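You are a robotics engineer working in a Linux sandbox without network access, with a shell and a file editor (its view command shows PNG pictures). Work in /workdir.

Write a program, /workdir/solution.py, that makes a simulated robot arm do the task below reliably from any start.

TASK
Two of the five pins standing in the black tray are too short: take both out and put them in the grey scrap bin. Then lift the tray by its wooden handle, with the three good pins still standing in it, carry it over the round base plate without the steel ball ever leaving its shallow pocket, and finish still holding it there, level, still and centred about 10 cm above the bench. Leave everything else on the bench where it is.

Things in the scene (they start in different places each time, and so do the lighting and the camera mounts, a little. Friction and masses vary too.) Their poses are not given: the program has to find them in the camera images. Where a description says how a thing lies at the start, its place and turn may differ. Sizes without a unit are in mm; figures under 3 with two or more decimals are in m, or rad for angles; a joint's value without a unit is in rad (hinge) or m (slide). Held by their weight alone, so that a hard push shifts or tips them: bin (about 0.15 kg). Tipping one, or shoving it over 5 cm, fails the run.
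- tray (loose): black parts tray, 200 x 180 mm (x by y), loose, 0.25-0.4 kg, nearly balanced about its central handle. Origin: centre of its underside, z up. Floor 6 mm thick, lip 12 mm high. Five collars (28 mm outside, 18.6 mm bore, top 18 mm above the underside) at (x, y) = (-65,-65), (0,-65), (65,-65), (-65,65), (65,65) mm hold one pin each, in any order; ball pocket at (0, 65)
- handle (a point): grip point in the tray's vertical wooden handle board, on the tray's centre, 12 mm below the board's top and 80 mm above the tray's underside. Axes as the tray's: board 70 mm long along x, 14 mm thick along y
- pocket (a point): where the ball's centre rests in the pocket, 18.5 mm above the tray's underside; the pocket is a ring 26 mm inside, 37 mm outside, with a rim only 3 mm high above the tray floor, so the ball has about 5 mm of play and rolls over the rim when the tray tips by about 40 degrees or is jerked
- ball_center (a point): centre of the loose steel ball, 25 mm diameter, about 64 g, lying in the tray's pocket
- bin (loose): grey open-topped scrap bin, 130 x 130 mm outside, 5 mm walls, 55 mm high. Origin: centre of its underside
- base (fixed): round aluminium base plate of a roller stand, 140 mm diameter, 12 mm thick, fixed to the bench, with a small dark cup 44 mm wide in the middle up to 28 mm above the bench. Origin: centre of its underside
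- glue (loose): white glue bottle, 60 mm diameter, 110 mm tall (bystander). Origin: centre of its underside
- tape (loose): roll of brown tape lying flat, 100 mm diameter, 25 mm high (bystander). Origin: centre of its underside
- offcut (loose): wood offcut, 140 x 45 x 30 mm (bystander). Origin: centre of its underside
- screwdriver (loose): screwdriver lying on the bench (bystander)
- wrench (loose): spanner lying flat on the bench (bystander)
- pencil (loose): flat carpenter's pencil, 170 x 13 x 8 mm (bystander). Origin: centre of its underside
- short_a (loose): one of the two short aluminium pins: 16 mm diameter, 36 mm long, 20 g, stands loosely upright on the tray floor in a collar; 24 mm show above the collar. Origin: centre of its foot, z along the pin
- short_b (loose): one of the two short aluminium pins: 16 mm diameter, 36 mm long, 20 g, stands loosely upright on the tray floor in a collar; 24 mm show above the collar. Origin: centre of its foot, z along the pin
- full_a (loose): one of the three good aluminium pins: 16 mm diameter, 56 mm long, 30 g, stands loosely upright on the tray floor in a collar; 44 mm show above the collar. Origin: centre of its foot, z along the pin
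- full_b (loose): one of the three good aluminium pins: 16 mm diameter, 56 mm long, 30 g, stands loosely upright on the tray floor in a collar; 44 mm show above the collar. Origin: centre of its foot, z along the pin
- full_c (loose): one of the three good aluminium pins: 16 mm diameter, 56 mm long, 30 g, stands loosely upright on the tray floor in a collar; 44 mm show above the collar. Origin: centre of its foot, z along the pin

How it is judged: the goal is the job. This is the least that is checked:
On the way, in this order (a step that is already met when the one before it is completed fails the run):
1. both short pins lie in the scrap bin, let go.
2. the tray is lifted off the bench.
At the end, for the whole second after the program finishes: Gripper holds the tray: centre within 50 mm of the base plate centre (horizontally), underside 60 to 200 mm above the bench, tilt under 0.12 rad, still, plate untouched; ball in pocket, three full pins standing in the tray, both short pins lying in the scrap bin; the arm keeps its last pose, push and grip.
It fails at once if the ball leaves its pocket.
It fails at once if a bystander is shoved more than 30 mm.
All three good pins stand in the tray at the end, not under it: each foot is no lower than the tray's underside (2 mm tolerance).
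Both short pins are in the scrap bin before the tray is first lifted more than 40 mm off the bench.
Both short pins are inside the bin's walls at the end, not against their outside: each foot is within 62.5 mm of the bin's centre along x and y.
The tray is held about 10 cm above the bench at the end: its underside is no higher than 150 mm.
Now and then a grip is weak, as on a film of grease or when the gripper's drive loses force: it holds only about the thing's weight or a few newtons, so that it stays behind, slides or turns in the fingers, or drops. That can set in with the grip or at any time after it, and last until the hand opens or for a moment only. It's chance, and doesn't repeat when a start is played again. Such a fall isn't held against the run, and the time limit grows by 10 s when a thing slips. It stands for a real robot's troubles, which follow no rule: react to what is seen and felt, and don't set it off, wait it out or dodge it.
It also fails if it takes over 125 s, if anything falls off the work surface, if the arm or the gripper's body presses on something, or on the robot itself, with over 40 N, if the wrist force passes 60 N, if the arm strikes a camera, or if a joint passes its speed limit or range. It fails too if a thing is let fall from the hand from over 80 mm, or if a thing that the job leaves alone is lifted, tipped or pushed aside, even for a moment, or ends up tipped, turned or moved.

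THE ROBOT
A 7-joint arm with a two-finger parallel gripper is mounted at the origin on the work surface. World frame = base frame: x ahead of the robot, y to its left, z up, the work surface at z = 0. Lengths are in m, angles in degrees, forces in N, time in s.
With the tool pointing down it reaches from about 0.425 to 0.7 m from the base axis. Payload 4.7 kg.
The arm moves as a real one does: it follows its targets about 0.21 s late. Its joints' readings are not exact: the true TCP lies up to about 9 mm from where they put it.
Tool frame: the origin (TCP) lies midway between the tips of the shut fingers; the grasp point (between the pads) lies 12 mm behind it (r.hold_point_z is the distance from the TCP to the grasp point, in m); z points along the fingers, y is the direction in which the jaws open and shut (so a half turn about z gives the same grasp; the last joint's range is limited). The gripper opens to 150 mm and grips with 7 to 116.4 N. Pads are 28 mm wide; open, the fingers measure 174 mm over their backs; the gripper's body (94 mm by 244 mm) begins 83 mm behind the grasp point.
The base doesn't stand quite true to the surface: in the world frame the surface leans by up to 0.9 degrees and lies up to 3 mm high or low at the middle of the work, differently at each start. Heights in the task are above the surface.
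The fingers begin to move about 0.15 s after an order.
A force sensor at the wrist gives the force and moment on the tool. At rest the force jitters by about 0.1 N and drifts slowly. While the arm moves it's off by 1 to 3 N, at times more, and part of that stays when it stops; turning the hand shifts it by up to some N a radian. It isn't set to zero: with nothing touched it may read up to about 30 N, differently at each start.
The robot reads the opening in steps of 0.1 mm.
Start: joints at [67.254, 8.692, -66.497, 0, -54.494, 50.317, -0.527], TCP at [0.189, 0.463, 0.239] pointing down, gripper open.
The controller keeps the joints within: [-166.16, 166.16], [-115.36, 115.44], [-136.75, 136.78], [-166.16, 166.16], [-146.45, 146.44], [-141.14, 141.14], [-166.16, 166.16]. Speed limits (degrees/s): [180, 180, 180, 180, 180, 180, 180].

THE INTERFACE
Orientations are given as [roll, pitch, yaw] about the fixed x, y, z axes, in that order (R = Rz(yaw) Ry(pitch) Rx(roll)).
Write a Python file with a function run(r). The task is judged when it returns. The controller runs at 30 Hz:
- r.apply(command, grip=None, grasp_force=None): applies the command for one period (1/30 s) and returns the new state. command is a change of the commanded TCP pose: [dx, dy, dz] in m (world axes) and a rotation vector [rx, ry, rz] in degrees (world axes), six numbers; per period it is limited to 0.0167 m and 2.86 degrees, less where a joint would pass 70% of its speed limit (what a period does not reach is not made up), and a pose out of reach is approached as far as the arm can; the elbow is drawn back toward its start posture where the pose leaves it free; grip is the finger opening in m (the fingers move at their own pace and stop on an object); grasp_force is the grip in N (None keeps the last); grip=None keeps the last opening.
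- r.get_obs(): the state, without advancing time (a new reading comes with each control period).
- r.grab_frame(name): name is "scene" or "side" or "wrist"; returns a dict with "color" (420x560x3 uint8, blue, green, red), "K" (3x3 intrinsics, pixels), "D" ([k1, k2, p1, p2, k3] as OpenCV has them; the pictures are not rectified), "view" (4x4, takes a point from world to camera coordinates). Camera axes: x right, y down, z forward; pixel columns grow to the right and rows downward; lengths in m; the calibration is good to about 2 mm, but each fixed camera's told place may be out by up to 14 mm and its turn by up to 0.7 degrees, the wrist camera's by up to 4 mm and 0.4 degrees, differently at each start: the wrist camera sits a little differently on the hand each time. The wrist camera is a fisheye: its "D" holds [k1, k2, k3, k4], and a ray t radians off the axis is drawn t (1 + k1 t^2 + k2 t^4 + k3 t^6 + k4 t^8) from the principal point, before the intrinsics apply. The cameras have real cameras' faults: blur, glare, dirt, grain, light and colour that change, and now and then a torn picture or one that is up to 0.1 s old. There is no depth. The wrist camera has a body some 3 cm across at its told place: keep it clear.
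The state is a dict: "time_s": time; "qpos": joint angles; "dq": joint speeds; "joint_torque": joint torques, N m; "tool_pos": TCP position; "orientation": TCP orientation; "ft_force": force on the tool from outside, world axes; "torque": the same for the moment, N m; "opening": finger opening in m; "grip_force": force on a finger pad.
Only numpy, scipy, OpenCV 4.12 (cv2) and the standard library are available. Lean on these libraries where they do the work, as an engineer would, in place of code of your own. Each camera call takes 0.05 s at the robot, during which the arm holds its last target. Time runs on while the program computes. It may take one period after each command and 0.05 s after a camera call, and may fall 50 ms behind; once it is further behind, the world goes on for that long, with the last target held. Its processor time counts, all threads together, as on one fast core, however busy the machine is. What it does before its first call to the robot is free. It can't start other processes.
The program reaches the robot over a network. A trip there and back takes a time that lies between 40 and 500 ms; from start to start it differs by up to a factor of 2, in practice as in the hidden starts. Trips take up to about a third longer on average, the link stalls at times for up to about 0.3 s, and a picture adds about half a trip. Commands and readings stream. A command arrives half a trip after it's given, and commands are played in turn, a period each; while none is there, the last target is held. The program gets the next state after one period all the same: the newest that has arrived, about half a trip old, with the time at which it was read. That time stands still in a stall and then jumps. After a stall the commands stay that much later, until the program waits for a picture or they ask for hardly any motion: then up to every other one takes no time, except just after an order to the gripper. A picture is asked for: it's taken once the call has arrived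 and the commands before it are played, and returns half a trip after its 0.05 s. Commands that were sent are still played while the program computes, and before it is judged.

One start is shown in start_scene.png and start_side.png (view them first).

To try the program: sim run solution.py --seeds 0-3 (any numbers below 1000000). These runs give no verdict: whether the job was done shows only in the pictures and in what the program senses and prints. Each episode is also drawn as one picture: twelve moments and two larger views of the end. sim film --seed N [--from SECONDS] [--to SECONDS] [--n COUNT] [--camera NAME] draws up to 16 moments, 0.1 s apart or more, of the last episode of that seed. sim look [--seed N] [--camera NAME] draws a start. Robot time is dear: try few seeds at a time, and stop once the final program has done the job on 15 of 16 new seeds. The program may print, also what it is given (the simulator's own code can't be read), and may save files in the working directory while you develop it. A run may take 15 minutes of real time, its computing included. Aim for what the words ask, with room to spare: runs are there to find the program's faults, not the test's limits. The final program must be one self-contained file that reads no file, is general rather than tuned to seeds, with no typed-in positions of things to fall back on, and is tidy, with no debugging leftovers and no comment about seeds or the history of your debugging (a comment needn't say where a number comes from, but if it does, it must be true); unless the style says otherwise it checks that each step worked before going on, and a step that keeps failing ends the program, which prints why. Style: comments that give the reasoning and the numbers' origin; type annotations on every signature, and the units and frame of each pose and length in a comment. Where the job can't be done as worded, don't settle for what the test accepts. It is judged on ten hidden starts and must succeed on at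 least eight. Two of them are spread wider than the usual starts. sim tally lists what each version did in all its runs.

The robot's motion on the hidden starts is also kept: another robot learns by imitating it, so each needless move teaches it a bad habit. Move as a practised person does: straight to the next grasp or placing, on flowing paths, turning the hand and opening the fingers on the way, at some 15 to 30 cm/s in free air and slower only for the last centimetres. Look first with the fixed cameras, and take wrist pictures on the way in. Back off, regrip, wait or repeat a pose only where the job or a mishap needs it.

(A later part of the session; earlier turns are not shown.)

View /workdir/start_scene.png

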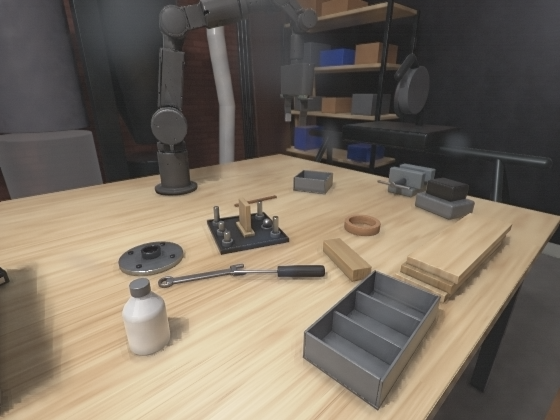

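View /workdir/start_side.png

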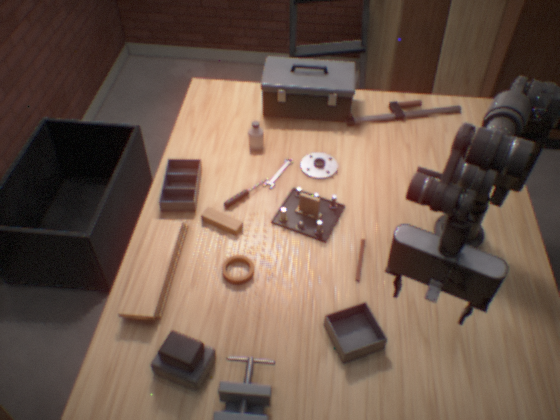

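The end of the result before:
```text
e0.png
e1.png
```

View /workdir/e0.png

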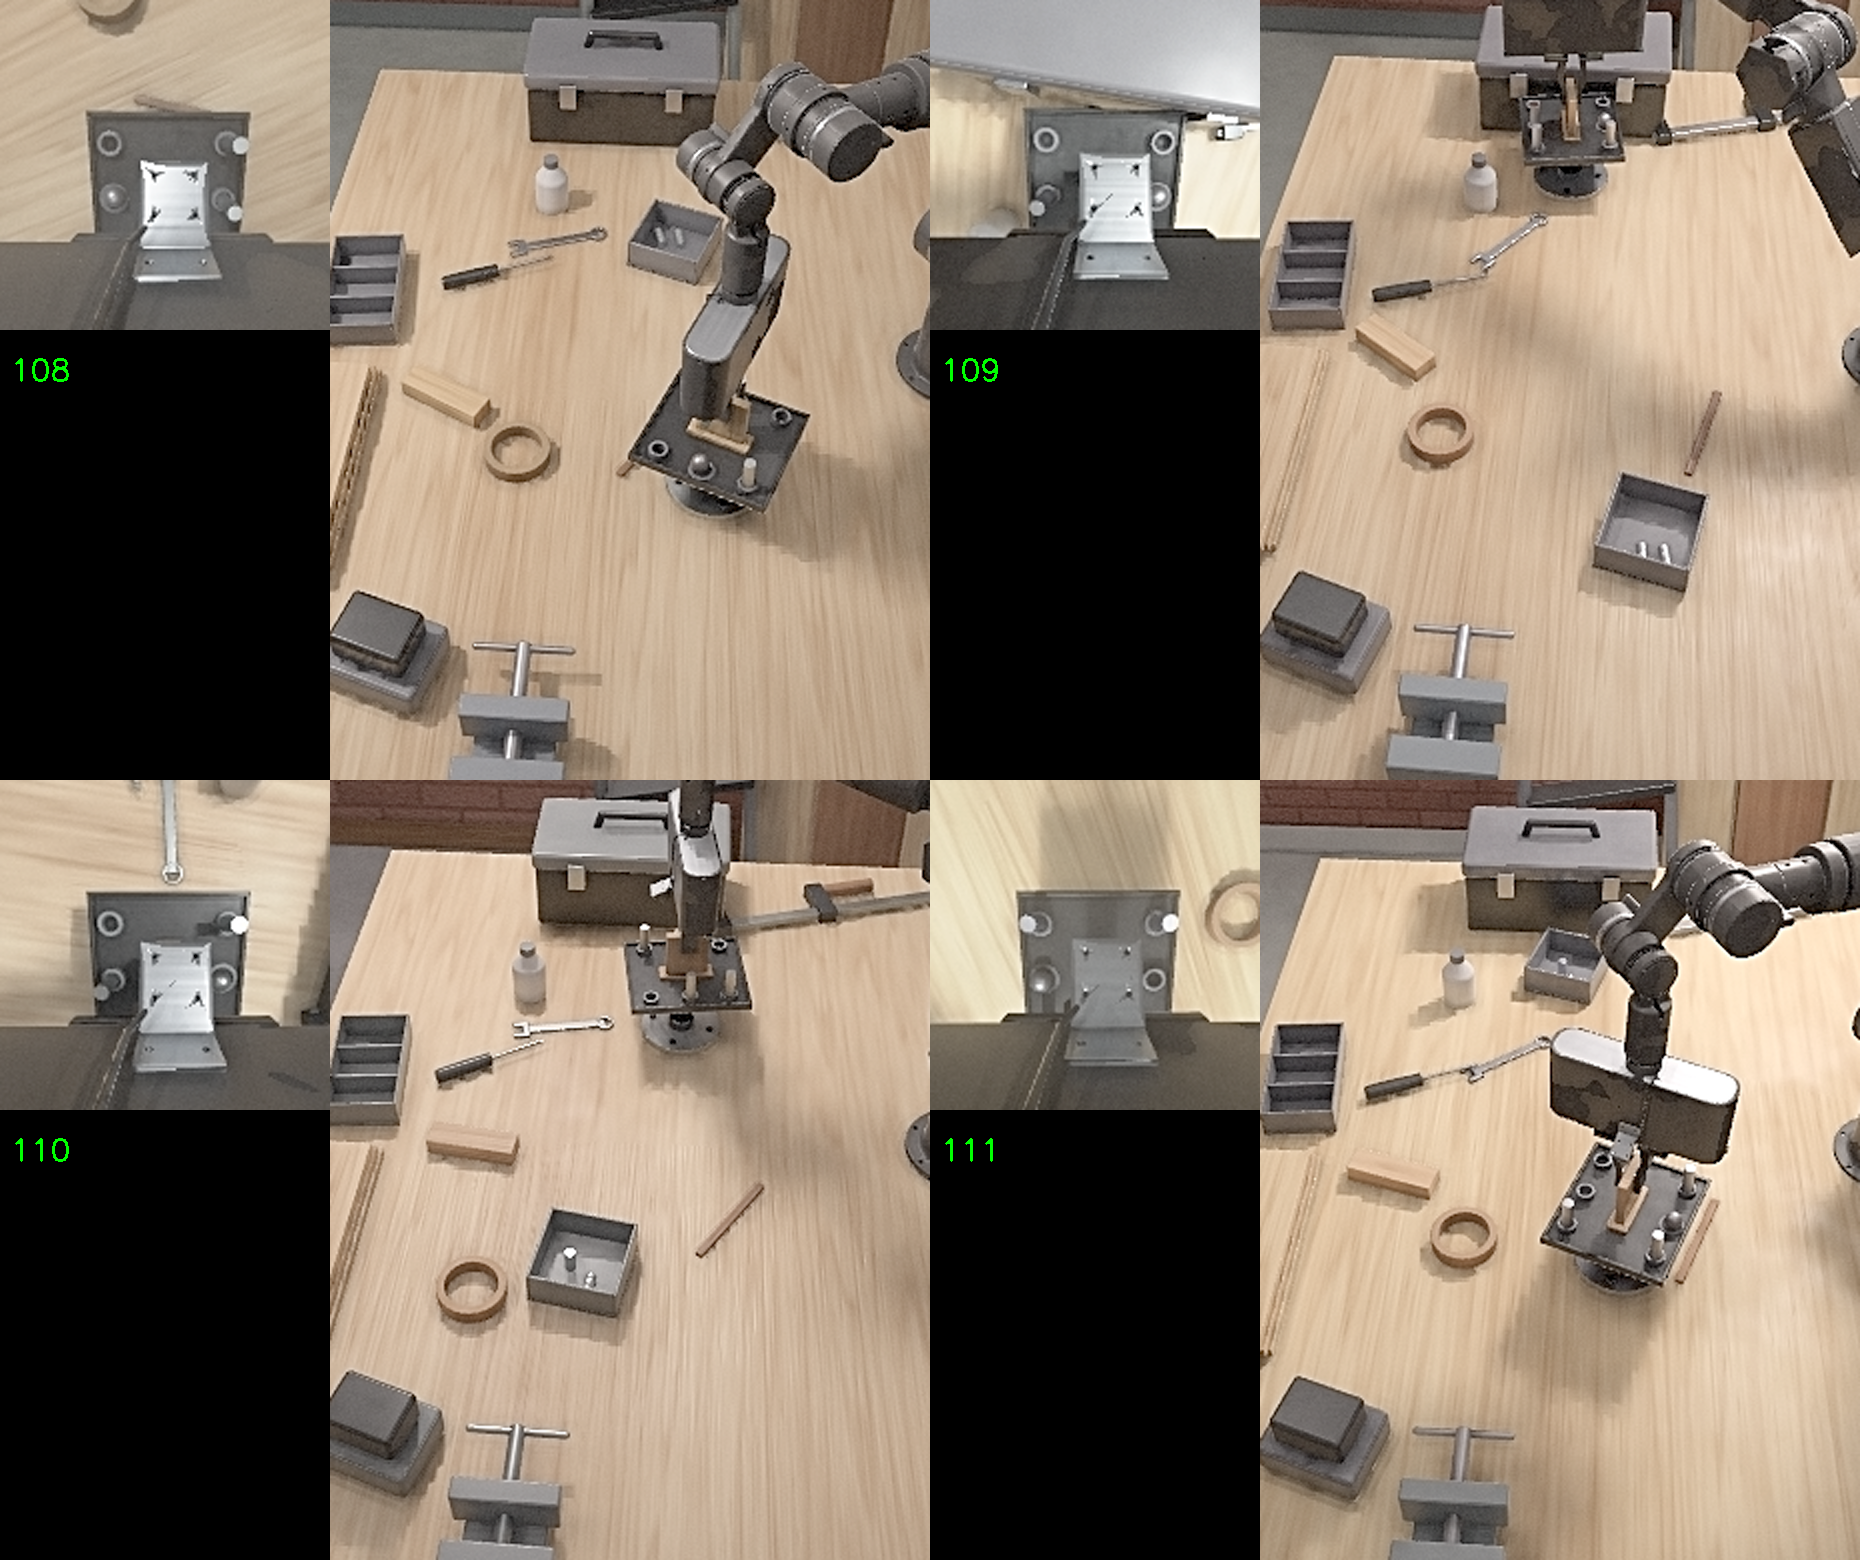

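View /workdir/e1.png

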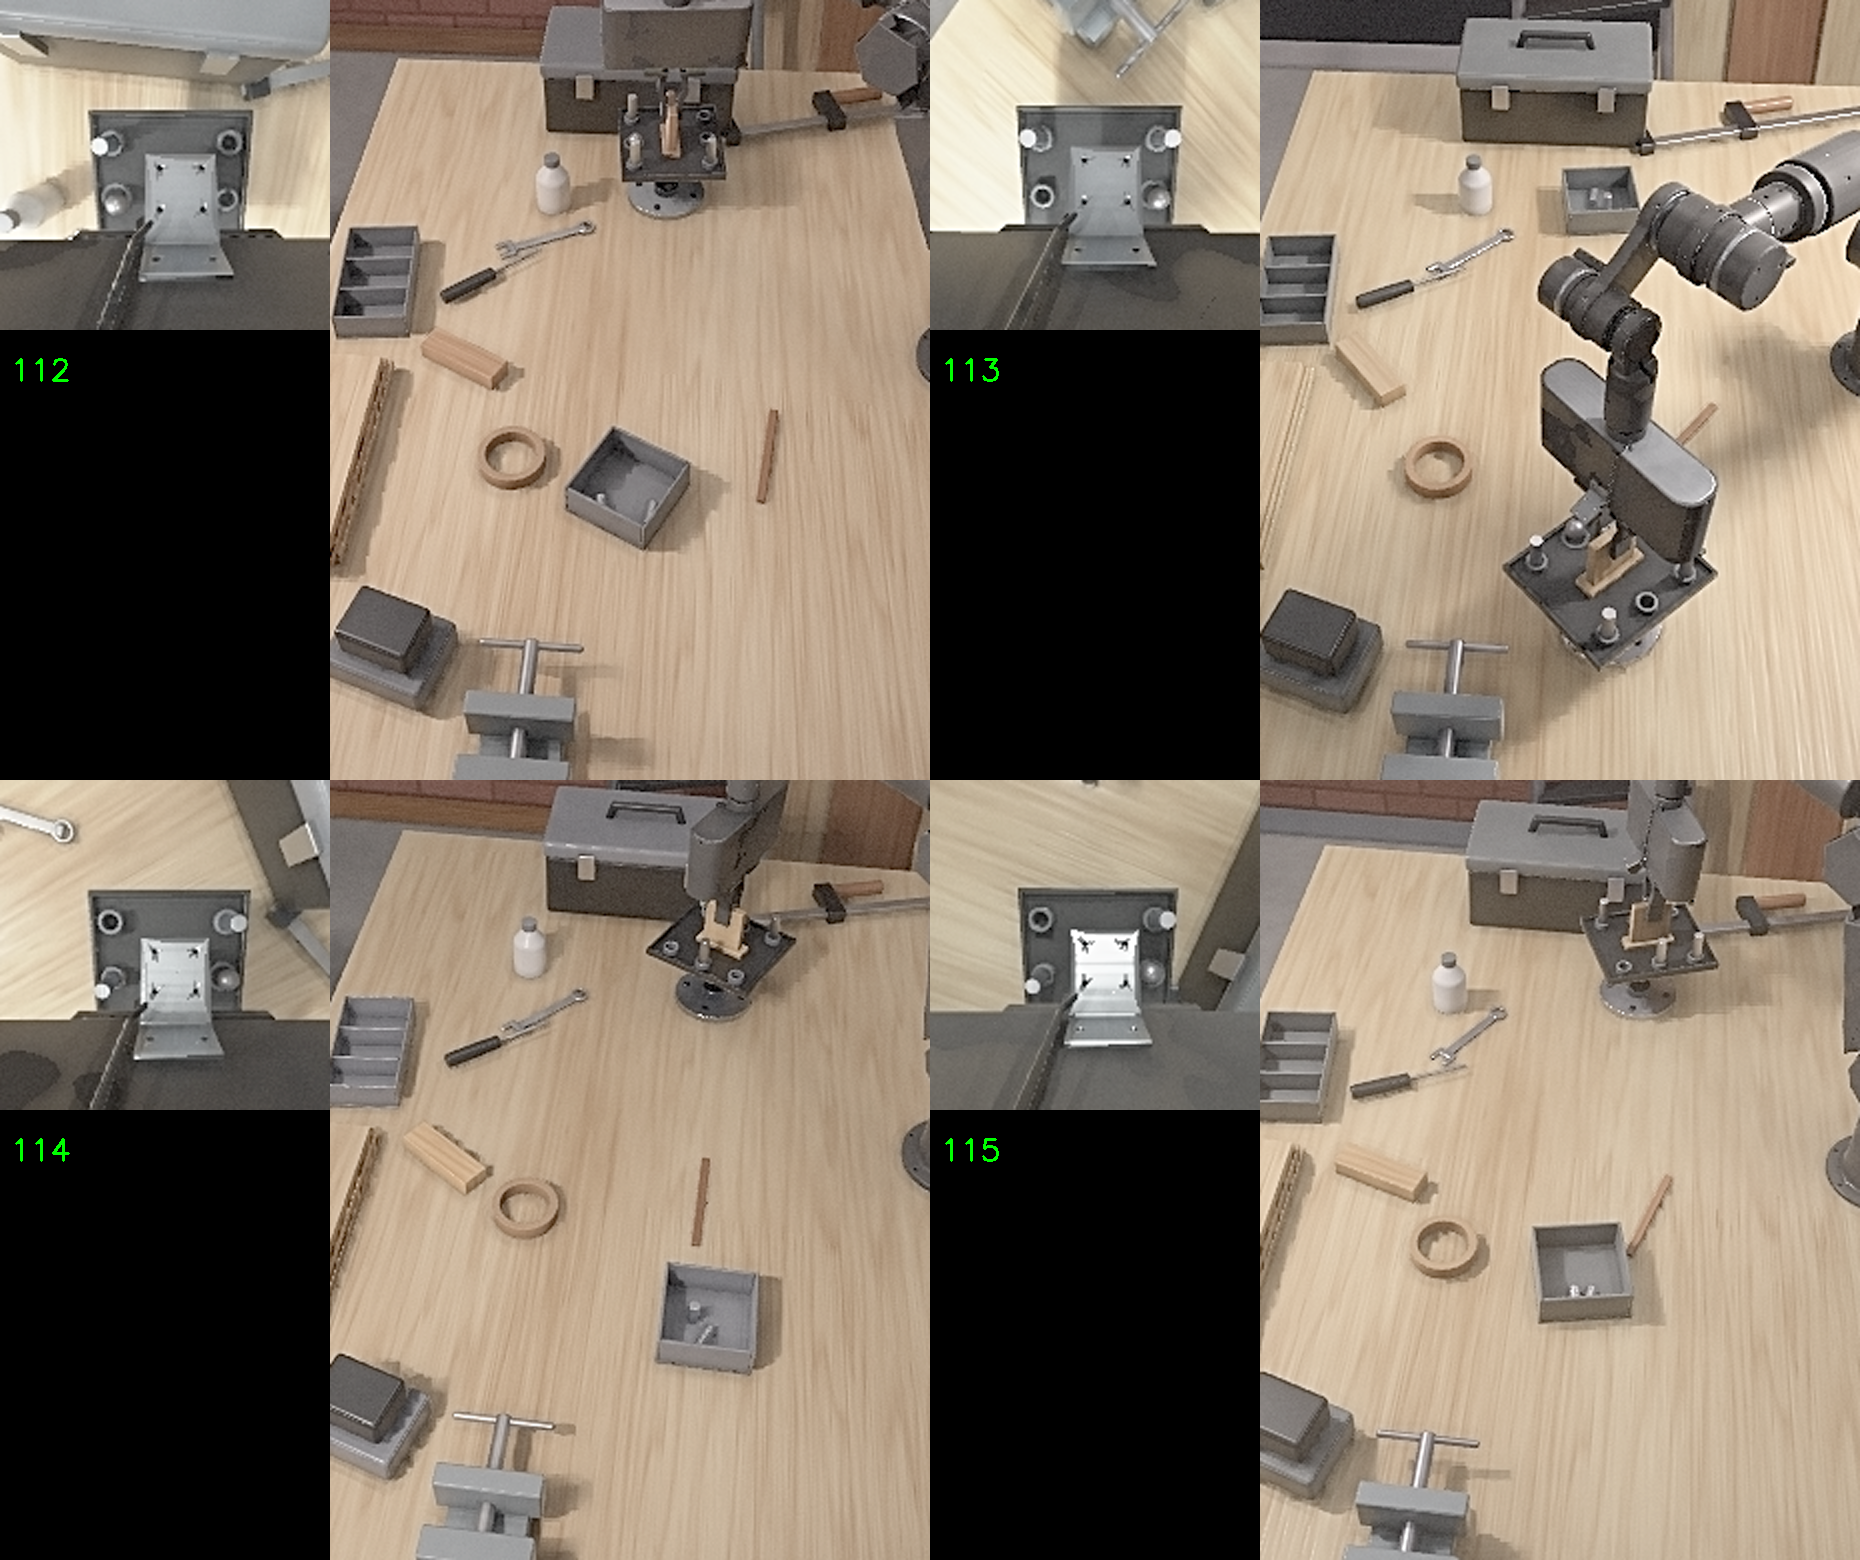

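```bash
cd /workdir && sim film --seed 109 --from 21 --to 26 --n 12 --camera wrist; sim film --seed 109 --from 21 --to 26 --n 12 --camera side; sed -n 296,620p solution.py
```

```bash
cd /workdir && sed -n 620,928p solution.py
```

View /workdir/pics/film_63_109.png

```text
picture: /workdir/pics/part_0_109.png
picture: /workdir/pics/part_1_109.png
        self.blueness = cv2.GaussianBlur(logs[..., 0] - logs[..., 2], (0, 0), 0.7)  # tells grey from wood
        self.layers = cv2.merge([self.light, 1.5 * self.blueness])
        self.clear = np.ones_like(self.light)
        if mask_hand:
            cv2.fillPoly(self.clear, [HAND_IN_PICTURE], 0.0)
        # The structure tensor as a doubled-angle vector: about 1 long on a clear edge of either polarity,
        # and short on slopes under 4 % a pixel, such as the wood's grain.
        gx, gy = (cv2.Sobel(self.layers, cv2.CV_32F, *order, scale=1 / 8) for order in ((1, 0), (0, 1)))
        xx, yy, xy = (cv2.GaussianBlur(p[..., 0] + p[..., 1], (0, 0), 0.7) for p in (gx * gx, gy * gy, gx * gy))
        weight = self.clear / (xx + yy + 0.04 ** 2)
        self.direction = cv2.merge([(xx - yy) * weight, 2 * xy * weight])

    def pixels_of(self, local: Array) -> Array:
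        """Pixels (..., 2) of points (..., 3) in the camera's frame."""
        flat = (local[..., :2] / np.maximum(local[..., 2:], 1e-3)).reshape(-1, 2)
        if self.fisheye:
            pixels = cv2.fisheye.distortPoints(flat[None], self.K, self.D)
        else:
            pixels = cv2.projectPoints(np.c_[flat, np.ones(len(flat))], np.zeros(3), np.zeros(3), self.K, self.D)[0]
        return pixels.reshape(local.shape[:-1] + (2,))

    def project(self, points: Array) -> Array:
        """Pixels (..., 2) of world points (..., 3)."""
        return self.pixels_of(transform(self.from_world, points))

    def project_shifted(self, points: Array, shifts: Array) -> Array:
        """Pixels (shift, point, 2) of world points under small world shifts, to first order for speed."""
        pixels = self.project(points)
        slopes = (self.project(points + 1e-3 * np.eye(3)[:, None]) - pixels) / 1e-3
        moved = shifts.astype(np.float32) @ slopes.reshape(3, -1).astype(np.float32)
        return moved.reshape(len(shifts), -1, 2) + pixels.astype(np.float32)

    def sees(self, pixels: Array) -> Array:
        """Whether pixels (n, 2) are in the picture and not behind the hand."""
        return sample(self.clear, pixels[None])[0] > 0.99

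    def trace(self, shape: Shape, pose: Array) -> tuple[Array, Array, Array]:
        """A shape's edge points (own frame), their pixels, and the edges' unit normals in the picture."""
        placing = pose_matrix(pose)
        points, tangents = shape(transform(np.linalg.inv(placing), self.eye))
        pixels, ahead = self.project(transform(placing, np.stack([points, points + 1e-4 * tangents])))
        run = ahead - pixels
        return points, pixels, np.c_[-run[:, 1], run[:, 0]] / (np.linalg.norm(run, axis=1, keepdims=True) + 1e-12)

    def search(self, shape: Shape, pose: Array, reach: float, step: float,
               turns: Iterable[float] = (0.0,)) -> tuple[float, Array]:
        """Slide and turn a shape about a pose; return the best mean agreement of edges (up to 1) and its pose."""
        shifts = grid(span(reach, step), span(reach, step), [0.0])
        best = (-1.0, pose)
        for turn in turns:
            turned = pose + [0, 0, 0, 0, 0, turn]
            points, _, normals = self.trace(shape, turned)
            found = sample(self.direction, self.project_shifted(transform(pose_matrix(turned), points), shifts))
            nx, ny = normals.T.astype(np.float32)
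            scores = (found[..., 0] @ (nx * nx - ny * ny) + found[..., 1] @ (2 * nx * ny)) / len(points)
            k = int(np.argmax(scores))
            if scores[k] > best[0]:
                best = (float(scores[k]), turned + np.r_[shifts[k], 0, 0, 0])
        return best

    def snap(self, pixels: Array, normals: Array, reach: float) -> tuple[Array, Array]:
        """The strongest step within reach (pixels) along each normal, and whether there is one."""
        ticks = span(reach + 0.5, 0.25)
        profile = sample(self.layers, pixels[:, None] + ticks[None, :, None] * normals[:, None])
        slope, ticks = np.linalg.norm(profile[:, 4:] - profile[:, :-4], axis=2), ticks[2:-2]
        peak = slope.max(axis=1)
        crest = np.maximum(slope - 0.8 * peak[:, None], 0) * (np.abs(ticks - ticks[slope.argmax(axis=1), None]) < 1.3)
        offset = crest @ ticks / (crest.sum(axis=1) + 1e-9)
        return pixels + offset[:, None] * normals, self.sees(pixels) & (peak > 0.04) & (np.abs(offset) < reach - 0.3)

    def fit(self, shape: Shape, pose: Array, prior: Array, spread: Sequence[float],
            reaches: Sequence[float] = (3.0, 2.0, 1.7)) -> tuple[Array, float]:
        """Refine a pose on the edges, held to a prior with standard deviations `spread`.

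        Returns it with the share of the shape's edge points that lie within a pixel of an edge. Blur moves
        an edge to its dark side, some 0.25 pixel per unit of log contrast, and that would make the dark
        tray seem smaller and so further away: this "bleed" is fitted as a seventh unknown.
        """
        state, prior, spread = np.r_[pose, 0.25], np.r_[prior, 0.25], np.r_[spread, 0.12]
        share = 0.0
        for reach in reaches:
            points, pixels, normals = self.trace(shape, state[:6])
            contrast = np.subtract(*sample(self.light, np.stack([pixels + 2 * normals, pixels - 2 * normals])))
            targets, found = self.snap(pixels - state[6] * contrast[:, None] * normals, normals, reach)
            if found.sum() < 8:
                return pose, 0.0

            def misses(trial: Array) -> Array:
                offsets = self.project(transform(pose_matrix(trial[:6]), points)) - targets
                return ((offsets * normals).sum(axis=1) - trial[6] * contrast)[found]

            def residuals(trial: Array) -> Array:
                miss = misses(trial)  # Cauchy loss on the edges only: the prior must stay quadratic
                return np.r_[np.sign(miss) * np.sqrt(np.log1p((miss / 0.6) ** 2)), (trial - prior) / spread]

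            state = least_squares(residuals, state, method="lm", x_scale=spread, max_nfev=50, ftol=1e-3).x
            share = float((np.abs(misses(state)) < 1.0).sum() / len(points))
        return state[:6], share

    def disc_scores(self, centre: Array, shifts: Array) -> Array:
        """How much an even disc the size of a pin's top stands out at a world point, under each shift.

        A top scores 0.4 to 0.8, the tray's floor and the ball mostly under 0.2, and a hidden place 0.25.
        """
        rings = np.vstack([circle(centre, share * PIN_RADIUS, 12)[0] for share in (0.68, 1.36)] + [centre])
        if not self.sees(self.project(rings)).all():
            return np.full(len(shifts), 0.25)
        values = sample(self.layers, self.project_shifted(rings, shifts))
        inner, outer, middle = values[:, :12], values[:, 12:24], values[:, 24:]
        step, uneven = (np.hypot(d[..., 0], d[..., 1]) for d in (inner - outer, inner - middle))
        return ((step - uneven) / (step + uneven + 0.12)).mean(axis=1)

    def without(self, cylinders: Array, ground: float) -> View:
        """A copy that is blind to the edges of upright cylinders (rows of world x, y, radius, height above ground)."""
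        blind = copy.copy(self)
        blind.direction = self.direction.copy()
        for x, y, radius, height in cylinders:
            rings = np.vstack([circle([x, y, z], radius + 0.002, 12)[0] for z in (ground, ground + height)])
            cv2.fillConvexPoly(blind.direction, cv2.convexHull(np.rint(self.project(rings)).astype(np.int32)), (0, 0))
        return blind

    def not_wood(self) -> Array:
        """From 0 to 1 per pixel: how much greyer or darker it is than the bench around it."""
        def excess(layer: Array) -> Array:
            small = cv2.resize(layer, None, fx=0.25, fy=0.25, interpolation=cv2.INTER_AREA)
            low, scale = float(small.min()), (float(np.ptp(small)) + 1e-6) / 255
            typical = cv2.medianBlur(((small - low) / scale).astype(np.uint8), 35).astype(np.float32)
            return layer - cv2.resize(typical * scale + low, layer.shape[::-1])

        return np.clip(np.maximum(excess(self.blueness) / 0.2, -excess(self.light) / 0.45) - 0.25, 0, 1)


# ---------------------------------------------------------------- first look, with the fixed cameras

CELL = 0.01  # of the plan of the bench
PLAN = np.stack(np.meshgrid(np.arange(0.1, 1.0, CELL), np.arange(-0.8, 0.8, CELL), [0.0]), -1)[:, :, 0]  # world


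def find(side: View, scene: View, plan: Array, shape: Shape, height: float, size: float, count: int,
         turns: Sequence[float], taken: Sequence[Array]) -> tuple[float, Array]:
    """Score and pose of the blob in the side camera's plan that both fixed cameras see most like a shape.

    The blob is about `size` in radius and `height` above the bench; places in `taken` (poses) are passed over.
    """
    relief = ndimage.gaussian_filter(plan, size / CELL) - 0.7 * ndimage.gaussian_filter(plan, 2.2 * size / CELL)
    # What is above the bench shows in the plan pushed away from the camera.
    places = PLAN + (side.eye - PLAN) * [1, 1, 0] * height / side.eye[2]
    radius = np.hypot(places[..., 0], places[..., 1])
    peaks = (relief == ndimage.maximum_filter(relief, 7)) & (radius > 0.3) & (radius < 0.9)
    for pose in taken:
        peaks &= np.linalg.norm(places - pose[:3], axis=-1) > 0.08
    matches = [side.search(shape, np.r_[place, 0, 0, 0], 0.045, 0.005, turns)
               for place in places[peaks][np.argsort(-relief[peaks])[:count]]]
    matches.sort(key=lambda match: -match[0])
    # The two cameras' errors add up to some 5 cm on the bench. The side camera looks down on the things
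    # and the scene camera across them, with some behind others, so the first counts double.
    nudges = (0.0,) if len(turns) == 1 else (-0.06, 0.0, 0.06)
    return max((((2 * score + scene.search(shape, pose, 0.054, 0.003, nudges)[0]) / 3, pose)
                for score, pose in matches[:3]), key=lambda match: match[0], default=(0.0, np.zeros(6)))


def bulky_rim(side: View) -> Array:
    """World points along the rim of furniture on the bench, such as the toolbox, as the side camera has them."""
    pixels = side.project(PLAN)
    light, blueness = sample(side.light, pixels), sample(side.blueness, pixels)
    # Darker and greyer than the bare wood, which takes up most of each row of the plan.
    unlike = (np.percentile(light, 70, axis=1, keepdims=True) - light
              + blueness - np.percentile(blueness, 30, axis=1, keepdims=True))
    # None of the job's things fills 27 cm across; the closing first wipes out latches and glints.
    unlike = ndimage.grey_opening(ndimage.grey_closing(unlike, 5), (9, 27), mode="constant")
    bulky = unlike > max(0.4, 0.7 * unlike.max())  # shadows reach about half the contrast of the thing
    return PLAN[ndimage.binary_dilation(bulky) & ~ndimage.binary_erosion(bulky, iterations=3)]


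class Sighting:
    """Where a thing stands on the bench: its pose, and about how far (m) that may be out."""

    def __init__(self, shape: Shape, pose: Array) -> None:
        self.shape, self.pose, self.error = shape, pose.copy(), 0.02
        self.surveyed = pose  # as the side camera has it

    def refine(self, view: View, bench: float) -> None:
        """Take the pose from a wrist picture, if that shows the thing better than any before."""
        guess = np.r_[self.pose[:2], bench, self.pose[3:]]
        error = 0.002 + 0.02 * float(np.linalg.norm(view.eye[:2] - guess[:2]))  # slanting rays lose accuracy
        if error >= self.error or view.sees(view.trace(self.shape, guess)[1]).mean() < 0.7:
            return
        score, pose = view.search(self.shape, guess, 0.027, 0.003, span(0.1, 0.05))
        pose, share = view.fit(self.shape, pose, pose, [0.01, 0.01, 0.002, 0.002, 0.002, 0.05], (2.0, 1.7))
        if score > 0.4 and share > 0.5:
            self.pose, self.error = pose, error


# ---------------------------------------------------------------- motion

def make_room(station: Array, footprint: Array, points: Array, slack: float) -> tuple[Array, float]:
    """A station turned, and if need be shifted by up to `slack`, as little as keeps a footprint off world points.

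    Returns it with the gap that is left. The arm's reach and the wrist's range are respected too.
    """
    changes = grid(span(slack, 0.01), span(slack, 0.01), [0.0], span(np.radians(100), np.radians(5)))
    changes = changes[np.hypot(changes[:, 0], changes[:, 1]) < slack + 1e-6]
    stations = station + changes
    room = gaps(stations, footprint, points[np.linalg.norm(points[:, :2] - station[:2], axis=1) < 0.21])
    crowding = np.maximum(CLEARANCE + CELL - room, 0).sum(axis=1)  # a sum still ranks stations that all overlap
    overreach = np.maximum(np.hypot(stations[:, 0], stations[:, 1]) - FULL_REACH, 0)
    # A shift of 1 cm is as bad as a turn of 40 degrees.
    cost = (20 * (crowding + np.hypot(changes[:, 0], changes[:, 1])) + 0.3 * np.abs(changes[:, 3])
            + 100 * overreach + 1e3 * ~wrist_allows(stations))
    best = int(np.argmin(cost))
    return stations[best], float(room[best].min(initial=np.inf))


@dataclass(frozen=True)
class Pace:
    """Cruising speeds (m/s level, m/s up or down, rad/s) and the time (s) to reach them."""
    level: float
    vertical: float
    turn: float
    ramp: float


BRISK = Pace(0.28, 0.18, np.radians(70), 0.40)  # the turn plus joint 1's stays under the controller's cap
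# At most 0.5 m/s^2, like a tilt of 3 degrees, where the ball needs 40 to leave its pocket.
GENTLE = Pace(0.19, 0.13, np.radians(35), 0.60)


def progress(cruise_time: float, ramp: float) -> Array:
    """Share of a move done after each period: half-cosine ramps around a steady speed."""
    ramp = min(ramp, np.sqrt(cruise_time * ramp))  # a short move keeps the acceleration, not the speed
    total = max(cruise_time + ramp, 2 * ramp, PERIOD)
    count = int(np.ceil(total / PERIOD))
    times = (np.arange(count) + 0.5) * total / count
    speed = 1 - np.cos(np.pi * np.clip(np.minimum(times, total - times) / max(ramp, PERIOD), 0, 1))
    return np.cumsum(speed) / speed.sum()


def route(start: Array, goal: Array, floor: Callable[[Array], Array], pace: Pace) -> Array:
    """Stations, one a period, from start to goal; `floor` gives the least TCP height at stations.

    The path is straight if that is clear. Otherwise a rise and a descent overlap the level move as far as
    the floor allows, which makes one arch.
    """
    change = goal - start
    level = max(np.linalg.norm(change[:2]) / pace.level, abs(change[3]) / pace.turn)

    def floors(stations: Array) -> Array:
        # Within 2 mm and 2 degrees of either end the hand is in its way in or out.
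        at_end = [(np.linalg.norm(stations[:, :2] - end[:2], axis=1) < 0.002)
                  & (np.abs(stations[:, 3] - end[3]) < 0.035) for end in (start, goal)]
        return np.where(at_end[0] | at_end[1], -np.inf, floor(stations))

    path = start + progress(max(level, abs(change[2]) / pace.vertical), pace.ramp)[:, None] * change
    if (path[:, 2] >= floors(path)).all():
        return path
    path = start + progress(level, pace.ramp)[:, None] * change
    needed = floors(path)
    top = max(needed.max() + 0.01, start[2], goal[2])  # 1 cm in hand lets the corners be round

    def climb(low: float, wanted: Array) -> tuple[Array, int]:
        """Heights from low to the top, and by how many periods they must lead the level move."""
        heights = low + (top - low) * progress((top - low) / pace.vertical, pace.ramp)
        return heights, max(0, int((np.searchsorted(heights, wanted) - np.arange(len(wanted))).max()))

    (rise, lead), (fall, lag) = climb(start[2], needed), climb(goal[2], needed[::-1])
    lag = max(lag, max(len(rise), len(fall)) - lead - len(path))
    path = np.pad(path, ((lead, lag), (0, 0)), mode="edge")
    path[:lead] = start
    rise, fall = (np.pad(heights, (0, len(path) - len(heights)), mode="edge") for heights in (rise, fall))
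    path[:, 2] = rise + fall[::-1] - top
    return np.vstack([path, goal])


class Arm:
    """Streams stations to the robot and watches the readings, which come back about half a second late."""

    def __init__(self, robot: Any) -> None:
        self.robot = robot
        self.state: dict[str, Any] = robot.get_obs()
        # Commands are changes of the commanded pose, which is the start pose, not the slightly sagging reading.
        self.station = START.copy()
        self.lean = np.zeros(3)  # of the hand away from straight down: rotation vector, world axes
        self.rotation = hand_rotation(self.station[3])
        self.grip: Optional[float] = None
        self.force: Optional[float] = None
        self.holding = False  # from the order to grip until the readings show the fingers open or empty
        self.weak_for = 0.0  # how long the shut fingers have pressed with much less than the force asked for
        self.lost_at: Optional[Array] = None  # the station as read when the fingers shut on nothing
        self.loss_is_news = False  # until a move has been broken off for it

    def send(self, station: Array) -> None:
        """Command a station for one period."""
        rotation = Rotation.from_rotvec(self.lean) * hand_rotation(station[3])
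        command = np.r_[station[:3] - self.station[:3], (rotation * self.rotation.inv()).as_rotvec(degrees=True)]
        before, self.state = self.state, self.robot.apply(command, grip=self.grip, grasp_force=self.force)
        self.station, self.rotation = station.copy(), rotation
        # Pins are 16 mm thick and the handle 14, so under 10 mm there is nothing between the pads.
        if self.holding and self.state["opening"] < 0.010:
            self.holding, self.loss_is_news = False, True
            self.lost_at = np.r_[self.state["tool_pos"], np.radians(self.state["orientation"][2]) + np.pi]
        elif self.holding and self.grip and self.state["opening"] > self.grip - 0.005:
            self.holding, self.grip = False, OPENING
        weak = self.grip == 0.0 and all(state["opening"] < 0.018 and state["grip_force"] < 0.4 * self.force
                                        for state in (before, self.state))
        self.weak_for = self.weak_for + self.state["time_s"] - before["time_s"] if weak else 0.0

    def take_stock(self, tool: Array) -> None:
        """Compare the commands with the tool's transform at rest, since motion cut off at a limit is not made up."""
        rotation = Rotation.from_matrix(tool[:3, :3])
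        turn = (rotation * self.rotation.inv()).as_rotvec()
        # Friction in the joints alone leaves up to 5 mm and a degree.
        if np.linalg.norm(tool[:3, 3] - self.station[:3]) > 0.008 or np.linalg.norm(turn) > 0.04:
            self.station, self.rotation = np.r_[tool[:3, 3], self.station[3] + turn[2]], rotation

    def dwell(self, seconds: float) -> None:
        """Stay at the last station."""
        for _ in range(round(seconds / PERIOD)):
            self.send(self.station)

    def follow(self, path: Array, lean: Optional[Array] = None, firmly: bool = False) -> None:
        """Play a path of stations, coming to a lean on the way.

        Raises Mishap if the hand bumps, if the load is lost, or, when it is to be held firmly, if the grip fades.
        """
        rest_force = np.array(self.state["ft_force"])
```

```text
        rest_force = np.array(self.state["ft_force"])
        recent_force = rest_force.copy()
        leans = np.linspace(self.lean, self.lean if lean is None else lean, len(path))
        for k, station in enumerate(path):
            step, self.lean = station - self.station, leans[k]
            self.send(station)
            recent_force += 0.5 * (self.state["ft_force"] - recent_force)  # rides out single spikes
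            if np.linalg.norm(recent_force - rest_force) > BUMP_FORCE:
                for earlier in path[k::-1][:30]:  # a second back, to before the touch
                    self.send(earlier)
                raise Mishap("the hand bumped into something")
            if self.loss_is_news or (firmly and self.weak_for > 0.12):  # longer than the squeeze takes to build up
                for share in np.linspace(1, 0, 9)[1:]:  # brake
                    self.send(self.station + share * step)
                lost, self.loss_is_news = self.loss_is_news, False
                raise Mishap("the load slipped out of the fingers" if lost else "the grip lost its force")

    def close(self, force: float) -> None:
        """Grip. The fingers start 0.15 s late, by when the arm has arrived, and need 0.2 s to shut and squeeze."""
        self.dwell(0.1)
        self.grip, self.force, self.holding, self.lost_at = 0.0, force, True, None
        self.dwell(0.35)

    def open(self) -> None:
        """Let go. The watch on the load stays on, for the readings from before the release are still to come."""
        self.dwell(0.1)
        self.grip = max(OPENING, self.state["opening"] + 0.012)
        self.dwell(0.2)


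# ---------------------------------------------------------------- the job

class Job:
    """What is known about the bench, and the steps of the job. All poses are in the world frame."""

    def __init__(self, robot: Any) -> None:
        self.robot, self.arm = robot, Arm(robot)
        self.survey()
        self.calibrate()
        self.bench = 0.0  # height of the bench at the tray, as the arm's readings have it
        self.tray_seen = False  # by the wrist camera
        self.taken: list[int] = []  # slots that have been emptied
        self.album: list[View] = []  # the wrist pictures taken before each pin was gripped
        self.evidence: dict[Layout, float] = {
            (ball, pair): 0.0 for ball in MIDDLE_SLOTS
            for pair in itertools.combinations([slot for slot in range(len(SLOTS)) if slot != ball], 2)}

    # ---- seeing

    def fixed_view(self, name: str) -> View:
        """A new picture from a fixed camera."""
        frame = self.robot.grab_frame(name)
        return View(frame, np.array(frame["view"]), fisheye=False, mask_hand=False)

    def wrist_view(self, to_tool: Optional[Array] = None) -> View:
        """A new wrist picture, once the arm has caught up: of the world, or of a frame that is fixed to the tool."""
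        self.arm.dwell(0.2)
        frame = self.robot.grab_frame("wrist")
        self.arm.take_stock(np.linalg.inv(frame["view"]) @ self.mount)
        told = frame["view"] if to_tool is None else self.mount @ to_tool
        return View(frame, self.mount_fix @ told, fisheye=True, mask_hand=True)

    def survey(self) -> None:
        """Find the tray, the bin, the base plate and the glue, to within the fixed cameras' 3 cm or so."""
        for _ in range(TRIES):
            side, scene = self.fixed_view("side"), self.fixed_view("scene")
            plan = sample(side.not_wood(), side.project(PLAN))
            tray = find(side, scene, plan, tray_shape, 0.01, 0.06, 5, np.radians(np.arange(0, 180, 6)), [])
            base = find(side, scene, plan, base_shape, 0.01, 0.035, 9, [0.0], [tray[1]])
            bin_ = find(side, scene, plan, bin_shape, 0.03, 0.04, 7, np.radians(np.arange(0, 90, 7.5)),
                        [tray[1], base[1]])
            if min(tray[0], base[0], bin_[0]) > 0.45:  # a true match scores about 0.55 to 0.9
                break
        else:
            raise Failure("the fixed cameras do not show the tray, the bin and the base plate")
        self.tray = tray[1]
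        self.base, self.bin = Sighting(base_shape, base[1]), Sighting(bin_shape, bin_[1])
        score, pose = find(side, scene, plan, glue_shape, 0.05, 0.018, 30, [0.0], [tray[1], base[1], bin_[1]])
        self.glue = Sighting(glue_shape, pose) if score > 0.45 else None
        self.bulky = bulky_rim(side)

    def calibrate(self) -> None:
        """Correct the wrist camera's told mount by where the open fingertips show."""
        for _ in range(TRIES):
            frame = self.robot.grab_frame("wrist")
            state = self.robot.get_obs()
            self.mount = frame["view"] @ tool_matrix(state)  # tool frame to camera frame
            view, fingers = View(frame, self.mount, fisheye=True, mask_hand=False), finger_shape(state["opening"])
            _, pose = view.search(fingers, np.zeros(6), 0.007, 0.0007)
            # A shift and a tilt of the camera look alike from one distance, so all is put down to the shift.
            pose, share = view.fit(fingers, pose, np.zeros(6), [0.003, 0.003, 0.003, 1e-5, 1e-5, 0.004])
            if share > 0.6:
                self.mount_fix = self.mount @ pose_matrix(pose) @ np.linalg.inv(self.mount)
                self.start_view = View(frame, self.mount_fix @ frame["view"], fisheye=True, mask_hand=True)
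                return
        raise Failure("the wrist camera does not show the fingertips")

    def on_tray(self, points: Array) -> Array:
        """World positions of points (..., 3) in the tray's frame."""
        return transform(pose_matrix(self.tray), np.asarray(points, float))

    def layout(self) -> Layout:
        """The layout that the pictures so far favour."""
        return max(self.evidence, key=self.evidence.get)

    def pins(self, layout: Optional[Layout] = None) -> dict[int, float]:
        """The length of the pin in each slot that has one, for a layout or else the likeliest."""
        ball, pair = layout or self.layout()
        return {slot: SHORT_LENGTH if slot in pair else FULL_LENGTH
                for slot in range(len(SLOTS)) if slot != ball and slot not in self.taken}

    def certainty(self, slot: int) -> float:
        """By how much the best layout with a short pin in a slot beats the best without."""
        best = [max((score for (_, pair), score in self.evidence.items() if (slot in pair) == short), default=-np.inf)
                for short in (True, False)]
        return best[0] - best[1]

    def layout_scores(self, view: View, pose: Array, shifts: Array, together: bool) -> dict[Layout, Array]:
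        """Each layout's summed pin-top scores for a tray pose: per world shift, or with each top at its best."""
        tops = {(slot, length): view.disc_scores(transform(pose_matrix(pose), np.r_[xy, TRAY_FLOOR + length]), shifts)
                for slot, xy in enumerate(SLOTS) for length in (SHORT_LENGTH, FULL_LENGTH)}
        return {layout: sum(tops[pin] if together else tops[pin].max() for pin in self.pins(layout).items())
                for layout in self.evidence}

    def measure_tray(self, view: View, reach: float) -> bool:
        """Update the tray's pose and the evidence on its pins from a wrist picture; False if it is not seen."""
        _, rough = view.search(tray_shape, self.tray, reach, 0.003, span(3 * reach, 0.035))
        outline, _ = view.fit(tray_shape, rough, rough, [0.02, 0.02, 0.006, 0.004, 0.004, 0.1], (4.0, 2.5))
        # Shadows can pull the outline off by some mm and degrees, most of all along the line of sight,
        # so every layout of pins is tried at every such change.
        sight = (outline[:3] - view.eye) / (view.eye[2] - outline[2])
        shifts = grid(span(0.007, 0.0014), span(0.007, 0.0014), span(0.012, 0.006)) @ np.vstack([np.eye(3)[:2], sight])
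        _, layout, pose = max(
            ((self.evidence[layout] + scores.max(), layout, outline + np.r_[shifts[scores.argmax()], 0, 0, turn])
             for turn in span(0.025, 0.025)
             for layout, scores in self.layout_scores(view, outline + [0, 0, 0, 0, 0, turn], shifts, True).items()),
            key=lambda match: match[0])
        prior, spread = np.r_[rough[:3], 0.0, 0.0, rough[5]], [0.02, 0.02, 0.008, 0.01, 0.01, 0.1]
        pose, _ = view.fit(loaded_tray(self.pins(layout)), pose, prior, spread)
        # On that pose the heights of the tops tell short from full; each pin has 1.3 mm of play in its collar.
        scores = self.layout_scores(view, pose, grid(span(0.0014, 0.0007), span(0.0014, 0.0007), [0.0]), False)
        evidence = {layout: total + float(scores[layout]) for layout, total in self.evidence.items()}
        layout = max(evidence, key=evidence.get)
        pose, share = view.fit(loaded_tray(self.pins(layout)), pose, prior, spread, (2.0, 1.7))
        if share < 0.55:
            return False
        pose[:3] = view.eye + RANGE_SCALE * (pose[:3] - view.eye)
        if not self.tray_seen:
            # The side camera's error is nearly the same all over the bench.
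            shift = np.r_[pose[:2] - self.tray[:2], 0.0]
            for thing in self.things():
                thing.pose[:3] += shift
                thing.refine(self.start_view, pose[2])
        self.tray, self.bench, self.evidence, self.tray_seen = pose, float(pose[2]), evidence, True
        for thing in self.things():
            thing.refine(view, self.bench)
        return True

    def things(self) -> list[Sighting]:
        """The things beside the tray that are kept track of."""
        return [thing for thing in (self.bin, self.base, self.glue) if thing is not None]

    def visible(self, stations: Array, points: Array) -> Array:
        """Whether the wrist camera would see world points past the hand: (station, point)."""
        offsets = points[None] - stations[:, None, :3]
        flat = along_across(offsets, stations[:, None, 3])
        in_tool = np.dstack([-flat[..., 0], flat[..., 1], -offsets[..., 2]])
        pixels = self.start_view.pixels_of(transform(self.mount, in_tool))
        return sample(self.start_view.clear, pixels) > 0.99

    def eyes(self, stations: Array) -> Array:
        """World positions of the wrist camera at stations."""
        ahead, _, up = -np.linalg.inv(self.mount)[:3, 3]
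        headings = stations[:, 3]
        return stations[:, :3] + np.c_[ahead * np.cos(headings), ahead * np.sin(headings), np.full(len(stations), up)]

    def lookouts(self, target: Array) -> Array:
        """Reachable stations around a world point from which a wrist picture might be taken."""
        angle, distance, turn = grid(span(np.pi, np.pi / 18), np.arange(0.09, 0.27, 0.025), span(2.1, 0.175)).T
        stations = np.c_[target[0] + distance * np.cos(angle), target[1] + distance * np.sin(angle),
                         np.full(len(angle), self.bench + LOOK_HEIGHT), self.arm.station[3] + turn]
        radius = np.hypot(stations[:, 0], stations[:, 1])
        return stations[wrist_allows(stations) & (radius > REACH[0]) & (radius < REACH[1])]

    def detour(self, stations: Array, goal: Array, heading: Optional[float]) -> Array:
        """Path length (m) to a goal by way of each station; a radian of turning counts as 7 cm."""
        here = self.arm.station
        turning = np.abs(stations[:, 3] - here[3]) + (0.0 if heading is None else np.abs(heading - stations[:, 3]))
        return (np.linalg.norm(stations[:, :2] - here[:2], axis=1)
                + np.linalg.norm(stations[:, :2] - goal[:2], axis=1) + 0.07 * turning)

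    def tray_lookout(self, goal: Array, heading: Optional[float], avoid: Sequence[Array]) -> Array:
        """The station most nearly on the way to a goal (world) that shows the tray well and is not near `avoid`."""
        stations = self.lookouts(self.tray)
        tops = np.c_[SLOTS, np.full(len(SLOTS), TRAY_FLOOR + SHORT_LENGTH)]
        room = 0.018 if self.tray_seen else 0.035  # around each top: its own size and the tray's uncertainty
        around = np.vstack([circle(top, room, 6)[0] for top in tops])
        hidden_tops = 1 - self.visible(stations, self.on_tray(around)).mean(axis=1)
        rim = np.vstack([line([*a, 0.0], [*b, 0.0], 4)[0] for a, b, _ in box_sides(TRAY_HALF, np.zeros(3))])
        hidden_rim = 1 - self.visible(stations, self.on_tray(rim)).mean(axis=1)
        # Short and full tops part by 3 pixels from 7 cm beside the camera, and blur together beyond 26 cm.
        eyes = transform(np.linalg.inv(pose_matrix(self.tray)), self.eyes(stations))
        aside = np.linalg.norm(eyes[:, None, :2] - SLOTS, axis=-1)
        badly_placed = np.maximum(0.07 - aside.min(axis=1), 0) + 0.5 * np.maximum(aside.max(axis=1) - 0.26, 0)
        cost = self.detour(stations, goal, heading) + 3.0 * hidden_tops + 0.3 * hidden_rim + 4.0 * badly_placed
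        cost += 0.3 * np.linalg.norm(stations[:, :2] - goal[:2], axis=1)  # a near picture leaves less to the joints
        for station in avoid:
            cost += np.linalg.norm(stations[:, :2] - station[:2], axis=1) < 0.06
        return stations[np.argmin(cost)]

    def look_at_tray(self, goal: Array, heading: Optional[float], satisfied: Callable[[], bool]) -> View:
        """Measure the tray on the way to a goal (world), and from elsewhere if that leaves a doubt."""
        tried: list[Array] = []
        for _ in range(TRIES):
            tried.append(self.tray_lookout(goal, heading, tried))
            self.move(tried[-1])
            # A second picture, searched more widely, is cheaper than a move: the first may be torn, or the tray moved.
            for reach in (0.018 if self.tray_seen else 0.048, 0.048):
                view = self.wrist_view()
                if self.measure_tray(view, reach):
                    if satisfied():
                        return view
                    break
        raise Failure("the wrist camera cannot make out the tray and its pins")

    # ---- moving

    def obstacles(self, with_tray: bool) -> Array:
        """What stands on the bench as upright cylinders: rows of world x, y, radius and height above the bench."""
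        sides = box_sides(np.full(2, BIN_HALF - BIN_WALL), np.zeros(3))
        walls = np.vstack([np.linspace(a, b, 12) for a, b, _ in sides])
        rows = [[*xy, BIN_WALL, BIN_HEIGHT] for xy in self.bin.pose[:2] + along_across(walls, -self.bin.pose[5])]
        rows.append([*self.base.pose[:2], BASE_RADIUS, CUP_HEIGHT])
        if self.glue is not None:
            rows.append([*self.glue.pose[:2], GLUE_RADIUS, GLUE_HEIGHT])
        if with_tray:
            parts = [(SLOTS[self.layout()[0]], POCKET_RADIUS, BALL_TOP)]
            parts += [(xy, COLLAR_RADIUS, COLLAR_TOP) for xy in SLOTS]
            parts += [(SLOTS[slot], PIN_RADIUS, TRAY_FLOOR + length) for slot, length in self.pins().items()]
            for x in span(0.030, 0.010):  # the handle, and its foot as sized from pictures
                parts += [((x, 0.0), 0.009, HANDLE_TOP), ((x, 0.0), 0.015, COLLAR_TOP)]
            rows += [[*self.on_tray([*xy, 0.0])[:2], radius, height] for xy, radius, height in parts]
        return np.array(rows)

    def floor(self, stations: Array, footprint: Array, hang: float, with_tray: bool) -> Array:
        """Least TCP height at stations for something of a footprint that hangs below the TCP."""
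        obstacles = self.obstacles(with_tray)
        over = gaps(stations, footprint, obstacles) < obstacles[:, 2] + CLEARANCE
        anywhere = GLUE_HEIGHT if self.glue is None else CLUTTER_HEIGHT  # a bottle that was not found may be anywhere
        return self.bench + np.maximum((over * obstacles[:, 3]).max(axis=1), anywhere) + hang + CLEARANCE

    def move(self, goal: Array, hang: float = 0.0) -> None:
        """Take the hand, empty or with a pin hanging below it, to a station."""
        path = route(self.arm.station, goal, lambda at: self.floor(at, FINGERS, hang, True), BRISK)
        self.arm.follow(path, lean=np.zeros(3))

    def bulky_near(self, thing: Sighting) -> Array:
        """World points on bulky furniture, corrected by the side camera's error at a thing close by."""
        return self.bulky + (thing.pose - thing.surveyed)[:3]

    # ---- the pins

    def sure_slots(self) -> list[int]:
        """The slots that surely hold a short pin: about half a top's score separates them from any other reading."""
        return [slot for slot in self.pins() if self.certainty(slot) > 0.35]

    def short_top(self, slot: int) -> Array:
        """World position of the top of a short pin upright in a slot."""
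        return self.on_tray([*SLOTS[slot], TRAY_FLOOR + SHORT_LENGTH])

    def grip_pin(self, slot: int) -> None:
        """Come down on the short pin in a slot and grip it. The fingers fit between the pins at any heading."""
        station = np.r_[self.on_tray([*SLOTS[slot], PIN_GRASP]), self.arm.station[3]]
        # So low down, the body is level with the top of the glue bottle.
        cap = np.empty((0, 3)) if self.glue is None else circle(self.glue.pose[:3], CAP_RADIUS, 8)[0]
        self.move(make_room(station, BODY, cap, 0.0)[0])
        self.arm.close(PIN_FORCE)

    def pick_pin(self) -> None:
        """Grip a short pin in the tray: the nearer one, unless the other is surer; the next look adds evidence."""
        left = [slot for slot, length in self.pins().items() if length == SHORT_LENGTH]
        goal = self.short_top(left[0]) if self.taken else self.tray
        self.album.append(self.look_at_tray(goal, None, lambda: bool(self.sure_slots())))
        slot = min(self.sure_slots(), key=lambda s: np.linalg.norm(self.short_top(s) - self.arm.station[:3])
                   - min(self.certainty(s), 0.6))
        self.grip_pin(slot)
        self.taken.append(slot)
        self.evidence = {layout: score for layout, score in self.evidence.items() if slot in layout[1]}

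    def bin_pin(self) -> None:
        """Take the pin in the fingers to the bin and let it go, each of the two to its own side."""
        yaw = (self.bin.pose[5] + np.pi / 4) % (np.pi / 2) - np.pi / 4  # of the wall most nearly along x
        place = self.bin.pose[:2] + (0.014 if len(self.taken) == 1 else -0.014) * np.array([np.cos(yaw), np.sin(yaw)])
        station = np.r_[place, self.bench + BIN_WALL + RELEASE_GAP + PIN_HANG, self.arm.station[3]]
        station, gap = make_room(station, BODY, self.bulky_near(self.bin), 0.01)
        if gap < CLEARANCE:  # then the body stays above what is near; the pin falls 55 mm, of the 80 allowed
            station[2] = self.bench + BULKY_HEIGHT + CLEARANCE / 2 - BODY_RISE
        self.move(station, PIN_HANG)
        self.arm.open()

    def over_bin(self, point: Array, margin: float) -> bool:
        """Whether a world point is inside the bin's walls, seen from above, by a margin."""
        return bool(np.abs(along_across(point[:2] - self.bin.pose[:2], self.bin.pose[5])).max() < BIN_HALF - margin)

    def spot_pin(self, view: View, around: Array, radius: float) -> Optional[tuple[Shape, Array]]:
        """Shape and pose of a loose short pin near a world point: one outside the bin and in no earlier picture."""
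        view, tile = view.without(self.obstacles(True), self.bench), 0.048
        offsets = grid(span(radius, tile), span(radius, tile))
        matches = []
```

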